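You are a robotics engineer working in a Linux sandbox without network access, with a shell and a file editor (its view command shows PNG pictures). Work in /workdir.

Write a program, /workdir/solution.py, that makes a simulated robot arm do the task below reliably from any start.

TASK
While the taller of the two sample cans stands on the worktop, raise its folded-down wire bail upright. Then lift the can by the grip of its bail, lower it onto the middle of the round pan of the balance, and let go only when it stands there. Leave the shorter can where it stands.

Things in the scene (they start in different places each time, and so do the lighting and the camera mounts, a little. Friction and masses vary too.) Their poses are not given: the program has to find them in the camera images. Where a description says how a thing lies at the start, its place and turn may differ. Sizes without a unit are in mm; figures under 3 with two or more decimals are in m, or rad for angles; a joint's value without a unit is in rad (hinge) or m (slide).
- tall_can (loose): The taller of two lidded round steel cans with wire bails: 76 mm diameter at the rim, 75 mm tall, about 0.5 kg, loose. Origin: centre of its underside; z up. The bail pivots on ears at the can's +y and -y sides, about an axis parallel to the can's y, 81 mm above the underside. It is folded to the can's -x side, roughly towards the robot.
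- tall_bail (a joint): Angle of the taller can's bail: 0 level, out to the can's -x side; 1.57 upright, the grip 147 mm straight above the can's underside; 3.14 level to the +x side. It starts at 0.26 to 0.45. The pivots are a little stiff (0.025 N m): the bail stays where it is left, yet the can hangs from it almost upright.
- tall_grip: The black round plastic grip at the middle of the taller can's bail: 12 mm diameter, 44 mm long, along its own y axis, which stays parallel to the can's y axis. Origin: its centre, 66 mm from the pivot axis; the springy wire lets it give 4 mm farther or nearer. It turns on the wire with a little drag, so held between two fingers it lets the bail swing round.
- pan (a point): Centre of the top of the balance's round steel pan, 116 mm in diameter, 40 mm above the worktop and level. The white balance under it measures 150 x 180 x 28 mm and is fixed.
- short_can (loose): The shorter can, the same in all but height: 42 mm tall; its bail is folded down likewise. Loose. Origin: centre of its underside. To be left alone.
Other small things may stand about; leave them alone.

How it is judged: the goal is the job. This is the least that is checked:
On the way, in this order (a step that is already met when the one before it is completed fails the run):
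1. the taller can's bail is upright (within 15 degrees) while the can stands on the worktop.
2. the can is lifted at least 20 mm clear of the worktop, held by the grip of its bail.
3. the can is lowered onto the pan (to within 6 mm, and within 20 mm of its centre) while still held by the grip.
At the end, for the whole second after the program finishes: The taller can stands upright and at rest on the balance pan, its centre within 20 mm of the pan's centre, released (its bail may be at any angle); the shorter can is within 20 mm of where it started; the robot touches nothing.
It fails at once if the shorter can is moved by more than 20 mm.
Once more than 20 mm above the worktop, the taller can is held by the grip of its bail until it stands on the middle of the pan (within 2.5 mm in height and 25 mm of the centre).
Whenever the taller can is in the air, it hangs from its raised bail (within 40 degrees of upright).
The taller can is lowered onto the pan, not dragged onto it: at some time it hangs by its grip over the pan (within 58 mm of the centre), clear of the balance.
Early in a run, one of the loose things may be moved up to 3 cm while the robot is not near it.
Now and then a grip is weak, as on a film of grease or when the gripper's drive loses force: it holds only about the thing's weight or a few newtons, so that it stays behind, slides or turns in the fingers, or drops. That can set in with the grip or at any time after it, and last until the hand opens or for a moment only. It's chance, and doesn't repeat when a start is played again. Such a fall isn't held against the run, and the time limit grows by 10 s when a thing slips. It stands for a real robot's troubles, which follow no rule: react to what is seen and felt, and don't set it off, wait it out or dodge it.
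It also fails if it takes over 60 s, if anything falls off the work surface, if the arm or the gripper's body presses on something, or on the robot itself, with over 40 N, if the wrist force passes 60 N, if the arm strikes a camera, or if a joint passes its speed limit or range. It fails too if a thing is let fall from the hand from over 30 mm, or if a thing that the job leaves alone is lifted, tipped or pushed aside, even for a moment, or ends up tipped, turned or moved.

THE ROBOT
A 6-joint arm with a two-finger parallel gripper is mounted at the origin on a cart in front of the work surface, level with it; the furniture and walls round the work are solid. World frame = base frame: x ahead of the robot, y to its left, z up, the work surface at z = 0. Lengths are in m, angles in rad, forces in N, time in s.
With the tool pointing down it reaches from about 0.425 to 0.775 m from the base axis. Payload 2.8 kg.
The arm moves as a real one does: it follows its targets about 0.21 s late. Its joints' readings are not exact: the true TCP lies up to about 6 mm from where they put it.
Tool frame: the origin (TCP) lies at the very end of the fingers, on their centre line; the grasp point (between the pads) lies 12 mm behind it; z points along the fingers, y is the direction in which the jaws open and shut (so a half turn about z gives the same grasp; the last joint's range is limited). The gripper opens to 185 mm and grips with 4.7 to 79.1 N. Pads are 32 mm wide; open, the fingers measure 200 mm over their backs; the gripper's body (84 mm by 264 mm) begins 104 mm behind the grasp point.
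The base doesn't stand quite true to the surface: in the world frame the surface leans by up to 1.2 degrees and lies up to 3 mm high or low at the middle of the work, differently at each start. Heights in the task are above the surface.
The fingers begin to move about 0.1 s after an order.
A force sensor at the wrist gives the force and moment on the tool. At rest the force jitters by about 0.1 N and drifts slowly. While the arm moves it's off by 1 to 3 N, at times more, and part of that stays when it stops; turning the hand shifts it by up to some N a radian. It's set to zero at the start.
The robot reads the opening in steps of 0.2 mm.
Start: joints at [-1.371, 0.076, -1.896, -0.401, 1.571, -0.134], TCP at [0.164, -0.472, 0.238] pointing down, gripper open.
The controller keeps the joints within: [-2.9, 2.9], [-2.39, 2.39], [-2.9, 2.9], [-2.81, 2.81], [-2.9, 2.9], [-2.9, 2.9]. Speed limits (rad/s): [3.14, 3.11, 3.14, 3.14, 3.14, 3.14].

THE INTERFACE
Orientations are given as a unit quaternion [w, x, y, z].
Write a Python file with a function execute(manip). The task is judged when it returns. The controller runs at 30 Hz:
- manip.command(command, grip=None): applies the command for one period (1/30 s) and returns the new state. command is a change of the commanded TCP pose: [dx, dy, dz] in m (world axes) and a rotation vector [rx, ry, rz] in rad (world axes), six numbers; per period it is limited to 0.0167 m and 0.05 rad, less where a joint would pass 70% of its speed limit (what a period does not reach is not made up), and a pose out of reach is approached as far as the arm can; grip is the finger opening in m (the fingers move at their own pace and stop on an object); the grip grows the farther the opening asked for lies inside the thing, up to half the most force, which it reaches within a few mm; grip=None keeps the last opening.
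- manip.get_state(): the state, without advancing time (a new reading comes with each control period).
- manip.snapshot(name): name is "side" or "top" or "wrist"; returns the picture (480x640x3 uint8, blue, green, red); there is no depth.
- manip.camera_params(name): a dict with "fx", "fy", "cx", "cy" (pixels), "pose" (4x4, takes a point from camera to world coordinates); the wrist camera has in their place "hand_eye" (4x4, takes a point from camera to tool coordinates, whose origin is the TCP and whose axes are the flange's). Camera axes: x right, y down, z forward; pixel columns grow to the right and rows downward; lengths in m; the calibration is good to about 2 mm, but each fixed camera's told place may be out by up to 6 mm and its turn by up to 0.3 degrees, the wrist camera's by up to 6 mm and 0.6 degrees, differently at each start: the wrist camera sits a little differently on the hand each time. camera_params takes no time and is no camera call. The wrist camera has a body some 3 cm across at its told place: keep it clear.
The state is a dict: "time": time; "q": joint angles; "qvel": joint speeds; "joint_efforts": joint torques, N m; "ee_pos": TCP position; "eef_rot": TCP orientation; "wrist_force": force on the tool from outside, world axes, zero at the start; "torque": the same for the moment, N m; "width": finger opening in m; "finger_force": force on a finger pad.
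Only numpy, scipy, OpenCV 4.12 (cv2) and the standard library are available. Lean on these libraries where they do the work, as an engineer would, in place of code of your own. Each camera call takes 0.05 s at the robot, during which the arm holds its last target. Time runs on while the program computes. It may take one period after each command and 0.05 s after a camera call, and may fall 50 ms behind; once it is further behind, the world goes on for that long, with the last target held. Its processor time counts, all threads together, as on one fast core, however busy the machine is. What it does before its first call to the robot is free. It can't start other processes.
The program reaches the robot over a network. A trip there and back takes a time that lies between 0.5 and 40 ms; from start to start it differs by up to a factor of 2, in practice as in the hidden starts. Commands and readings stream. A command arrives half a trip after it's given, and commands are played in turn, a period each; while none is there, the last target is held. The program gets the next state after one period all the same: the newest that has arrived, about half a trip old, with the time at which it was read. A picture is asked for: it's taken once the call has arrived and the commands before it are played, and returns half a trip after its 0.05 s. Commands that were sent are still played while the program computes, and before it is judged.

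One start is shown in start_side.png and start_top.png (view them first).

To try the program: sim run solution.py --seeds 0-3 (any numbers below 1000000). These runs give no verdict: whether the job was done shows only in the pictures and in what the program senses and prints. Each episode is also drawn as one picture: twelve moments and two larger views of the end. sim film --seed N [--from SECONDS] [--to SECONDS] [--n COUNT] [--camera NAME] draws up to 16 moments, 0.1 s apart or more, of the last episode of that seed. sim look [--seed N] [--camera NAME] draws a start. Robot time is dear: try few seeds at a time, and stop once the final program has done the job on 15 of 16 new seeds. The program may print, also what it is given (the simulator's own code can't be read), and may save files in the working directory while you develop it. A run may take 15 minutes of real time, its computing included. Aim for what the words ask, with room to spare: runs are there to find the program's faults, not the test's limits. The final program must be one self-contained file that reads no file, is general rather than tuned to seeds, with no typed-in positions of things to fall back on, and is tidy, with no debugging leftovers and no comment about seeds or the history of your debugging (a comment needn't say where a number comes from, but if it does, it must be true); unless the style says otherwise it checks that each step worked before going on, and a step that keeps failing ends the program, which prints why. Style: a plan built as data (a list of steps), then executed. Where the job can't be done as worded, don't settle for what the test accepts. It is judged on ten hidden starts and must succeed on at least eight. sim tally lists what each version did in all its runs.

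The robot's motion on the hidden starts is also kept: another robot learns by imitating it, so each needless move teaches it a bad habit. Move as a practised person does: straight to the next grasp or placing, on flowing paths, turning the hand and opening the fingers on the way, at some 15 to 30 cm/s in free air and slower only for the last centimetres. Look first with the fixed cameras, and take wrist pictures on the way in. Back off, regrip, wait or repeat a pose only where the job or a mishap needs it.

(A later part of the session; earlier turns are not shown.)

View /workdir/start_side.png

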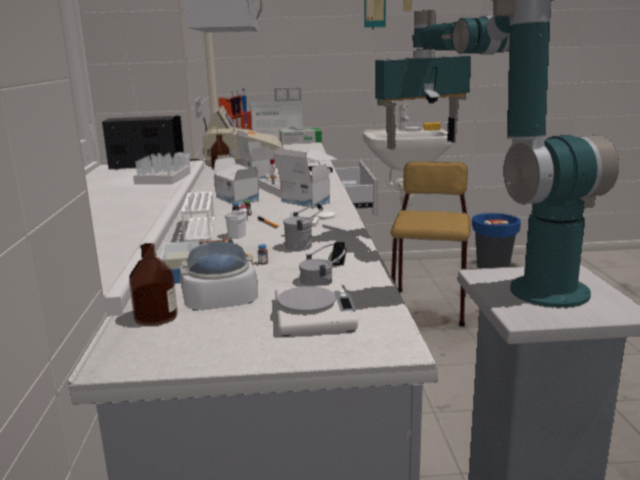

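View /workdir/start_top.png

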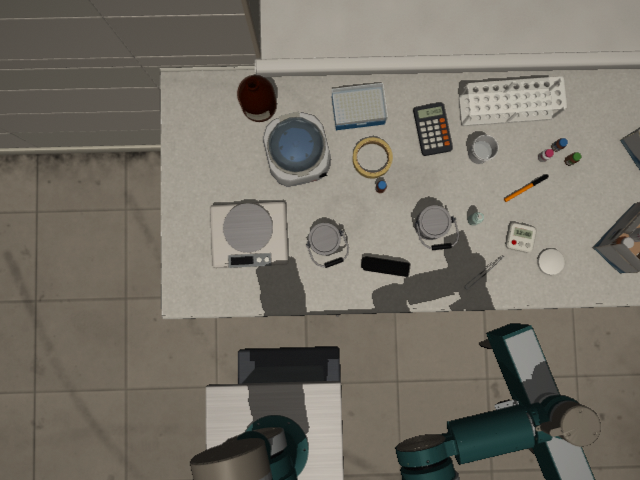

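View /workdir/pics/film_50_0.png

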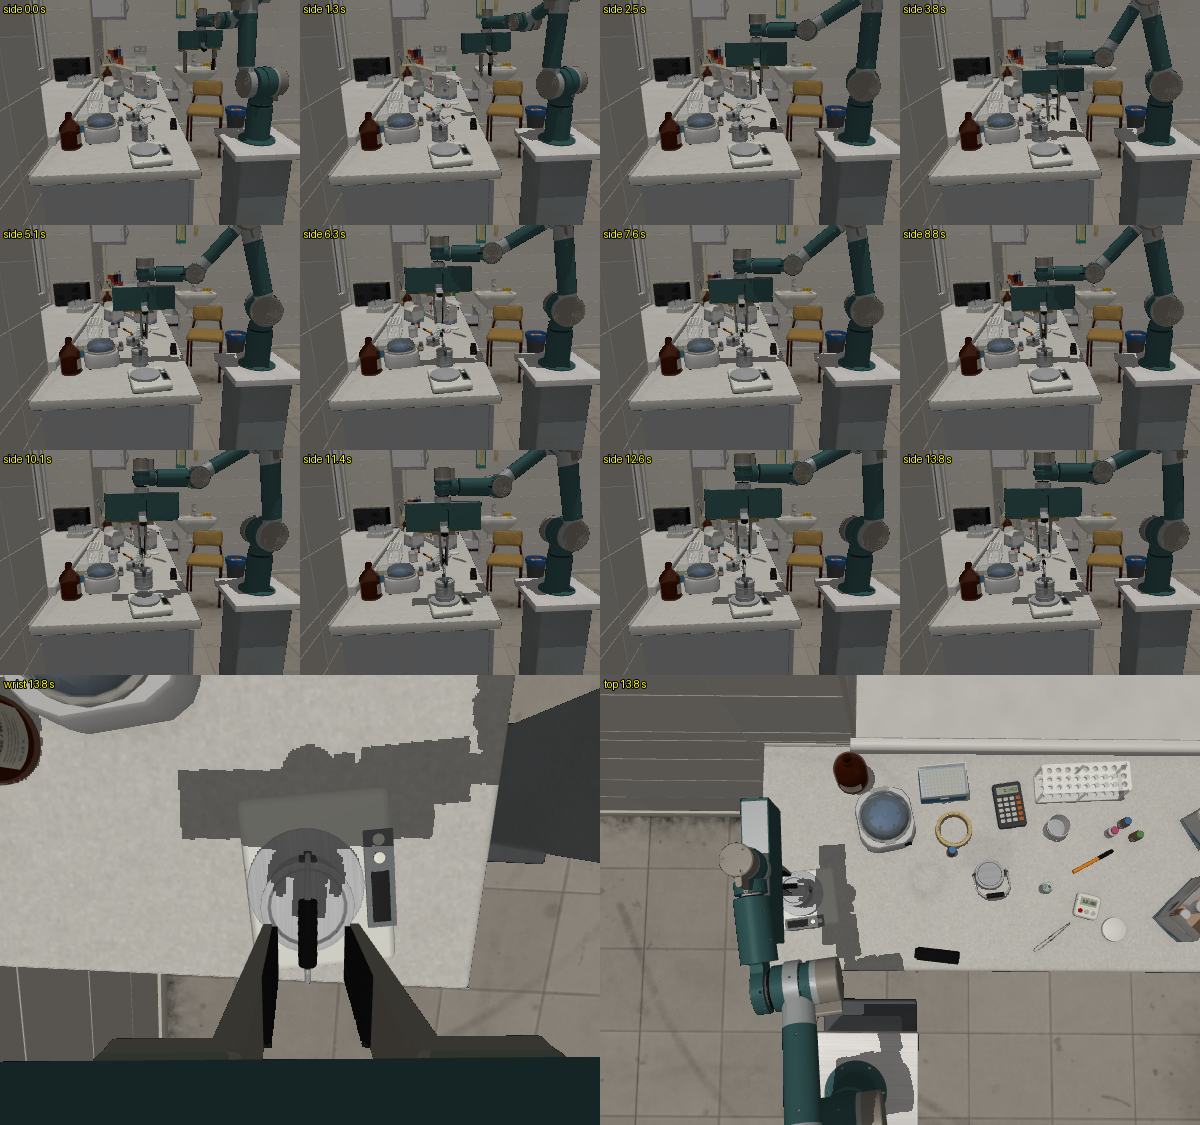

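```bash
cd /workdir && sim run solution.py --seeds 200-203 2>&1 | cut -c1-200
```

```text
seed 200: ran (10.48 s, 0.2 s of it while the program computed)
  peaks (forces smoothed over 0.04 s; joint_speed as a share of its limit): {'wrist_N': 5.69, 'joint_speed': 0.31}
  printed:
    Done: the taller can stands on the pan.
seed 201: ran (10.42 s, 0.21 s of it while the program computed)
  peaks (forces smoothed over 0.04 s; joint_speed as a share of its limit): {'wrist_N': 7.6, 'joint_speed': 0.27}
  printed:
    Done: the taller can stands on the pan.
seed 202: ran (10.29 s, 0.2 s of it while the program computed)
  peaks (forces smoothed over 0.04 s; joint_speed as a share of its limit): {'wrist_N': 7.06, 'joint_speed': 0.24}
  printed:
    Done: the taller can stands on the pan.
seed 203: ran (10.46 s, 0.21 s of it while the program computed)
  peaks (forces smoothed over 0.04 s; joint_speed as a share of its limit): {'wrist_N': 8.21, 'joint_speed': 0.46}
  printed:
    Done: the taller can stands on the pan.
seed 200 drawn, picture: /workdir/pics/film_54_200.png
seed 201 drawn, picture: /workdir/pics/film_54_201.png
seed 202 drawn, picture: /workdir/pics/film_54_202.png
seed 203 drawn, picture: /workdir/pics/film_54_203.png
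4 run
```

```bash
cd /workdir && cat > ends.py <<'E'
import sys,glob,cv2,numpy as np
rows=[]
for s in sys.argv[1:]:
    im=cv2.imread(sorted(glob.glob(f'pics/film_*_{s}.png'))[-1])[675:]
    cv2.putText(im,s,(10,50),0,1,(0,0,255),2); rows.append(cv2.resize(im,None,fx=.8,fy=.8,interpolation=cv2.INTER_AREA))
cv2.imwrite('d/ends.png',np.vstack([np.hstack(rows[i:i+2]) for i in range(0,len(rows),2)]))
E
python3 ends.py 200 201 202 203
```

View /workdir/d/ends.png

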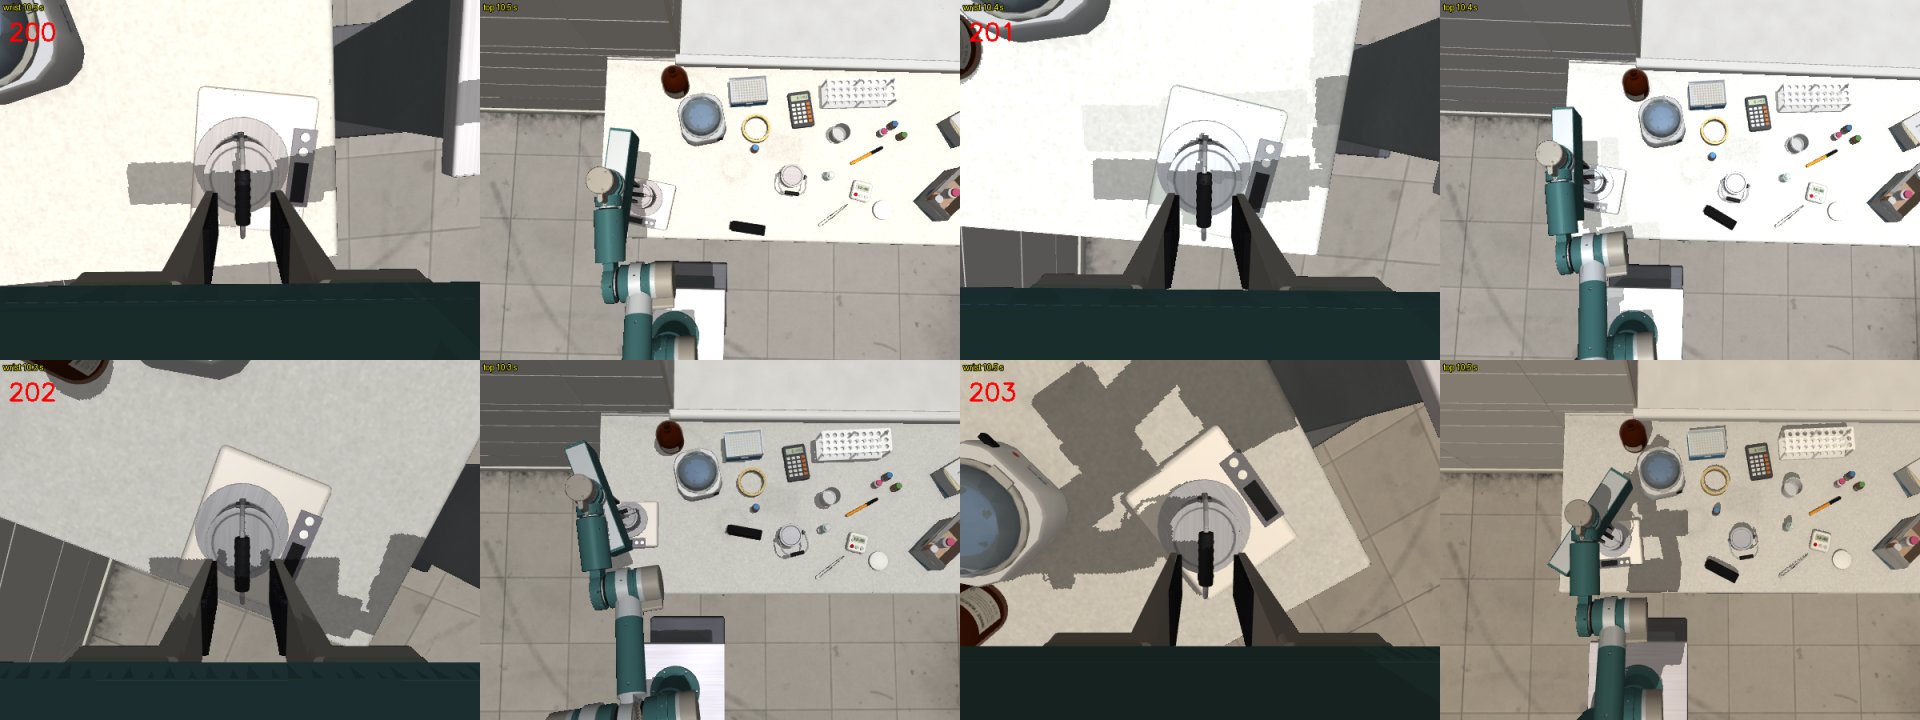

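```bash
cd /workdir && sim run solution.py --seeds 204-209 2>&1 | cut -c1-200; python3 ends.py 204 205 206 207 208 209
```

View /workdir/d/ends.png

```text
seed 204: ran (10.42 s, 0.27 s of it while the program computed)
  peaks (forces smoothed over 0.04 s; joint_speed as a share of its limit): {'wrist_N': 7.36, 'joint_speed': 0.39}
  printed:
    Done: the taller can stands on the pan.
seed 205: ran (10.87 s, 0.39 s of it while the program computed)
  peaks (forces smoothed over 0.04 s; joint_speed as a share of its limit): {'wrist_N': 8.07, 'joint_speed': 0.3}
  printed:
    'sight the can' failed: no lid where the can should be
    Done: the taller can stands on the pan.
seed 206: ran (10.7 s, 0.25 s of it while the program computed)
  peaks (forces smoothed over 0.04 s; joint_speed as a share of its limit): {'wrist_N': 6.63, 'joint_speed': 0.43}
  printed:
    'check the aim' failed: the grip is not below the fingers
    Done: the taller can stands on the pan.
seed 207: ran (10.97 s, 0.19 s of it while the program computed)
  peaks (forces smoothed over 0.04 s; joint_speed as a share of its limit): {'wrist_N': 6.49, 'joint_speed': 0.2}
  printed:
    'check the aim' failed: the grip is not below the fingers
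    Done: the taller can stands on the pan.
seed 208: ran (10.42 s, 0.17 s of it while the program computed)
  peaks (forces smoothed over 0.04 s; joint_speed as a share of its limit): {'wrist_N': 5.75, 'joint_speed': 0.29}
  printed:
    'check the aim' failed: the grip is not below the fingers
    Done: the taller can stands on the pan.
seed 209: ran (10.81 s, 0.23 s of it while the program computed)
  peaks (forces smoothed over 0.04 s; joint_speed as a share of its limit): {'wrist_N': 7.46, 'joint_speed': 0.42}
  printed:
    Done: the taller can stands on the pan.
seed 204 drawn, picture: /workdir/pics/film_60_204.png
seed 205 drawn, picture: /workdir/pics/film_60_205.png
seed 206 drawn, picture: /workdir/pics/film_60_206.png
seed 207 drawn, picture: /workdir/pics/film_60_207.png
seed 208 drawn, picture: /workdir/pics/film_60_208.png
seed 209 drawn, picture: /workdir/pics/film_60_209.png
6 run
```

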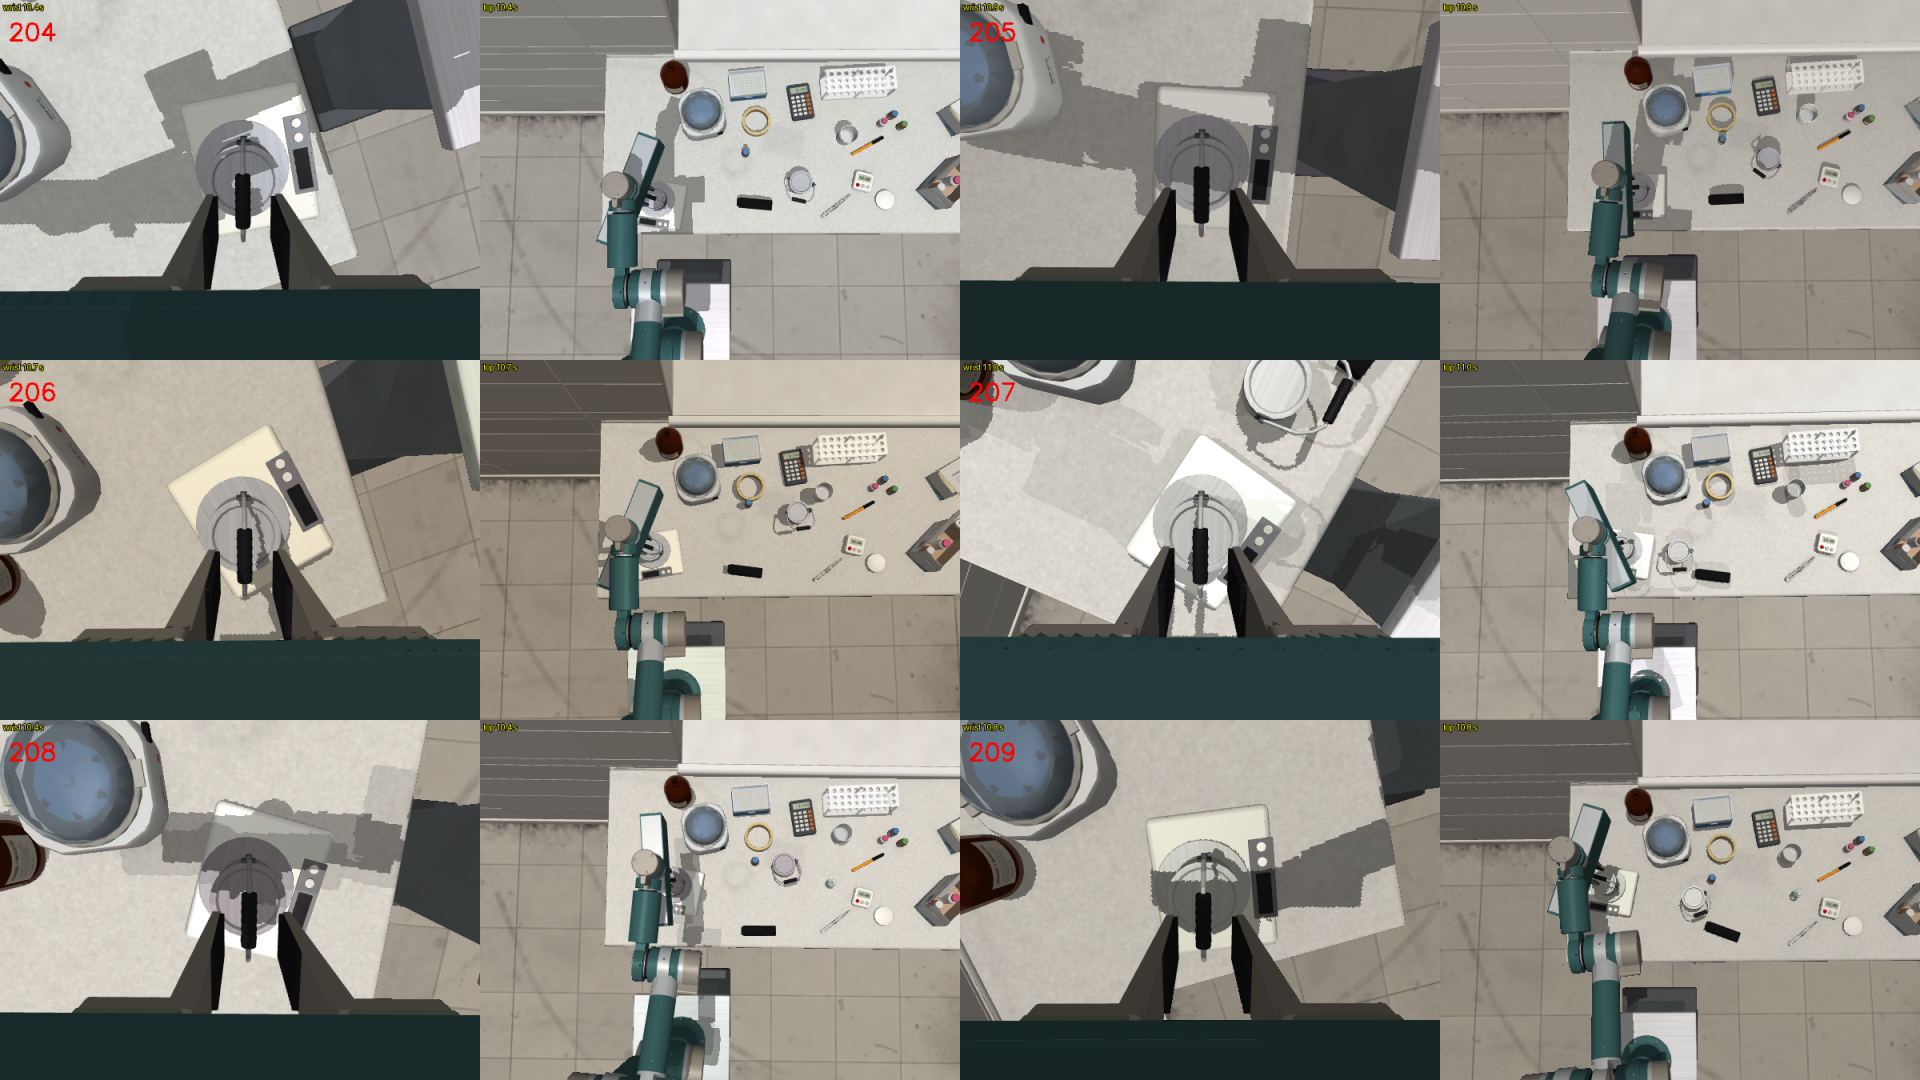

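```bash
cd /workdir && for s in 205 206 207 208; do sim film --seed $s --from 1.4 --to 4.4 --n 16 --camera wrist; done
```

```text
picture: /workdir/pics/part_4_205.png
picture: /workdir/pics/part_5_206.png
picture: /workdir/pics/part_6_207.png
picture: /workdir/pics/part_7_208.png
```

View /workdir/pics/part_4_205.png

View /workdir/pics/part_5_206.png

View /workdir/pics/part_6_207.png

View /workdir/pics/part_7_208.png

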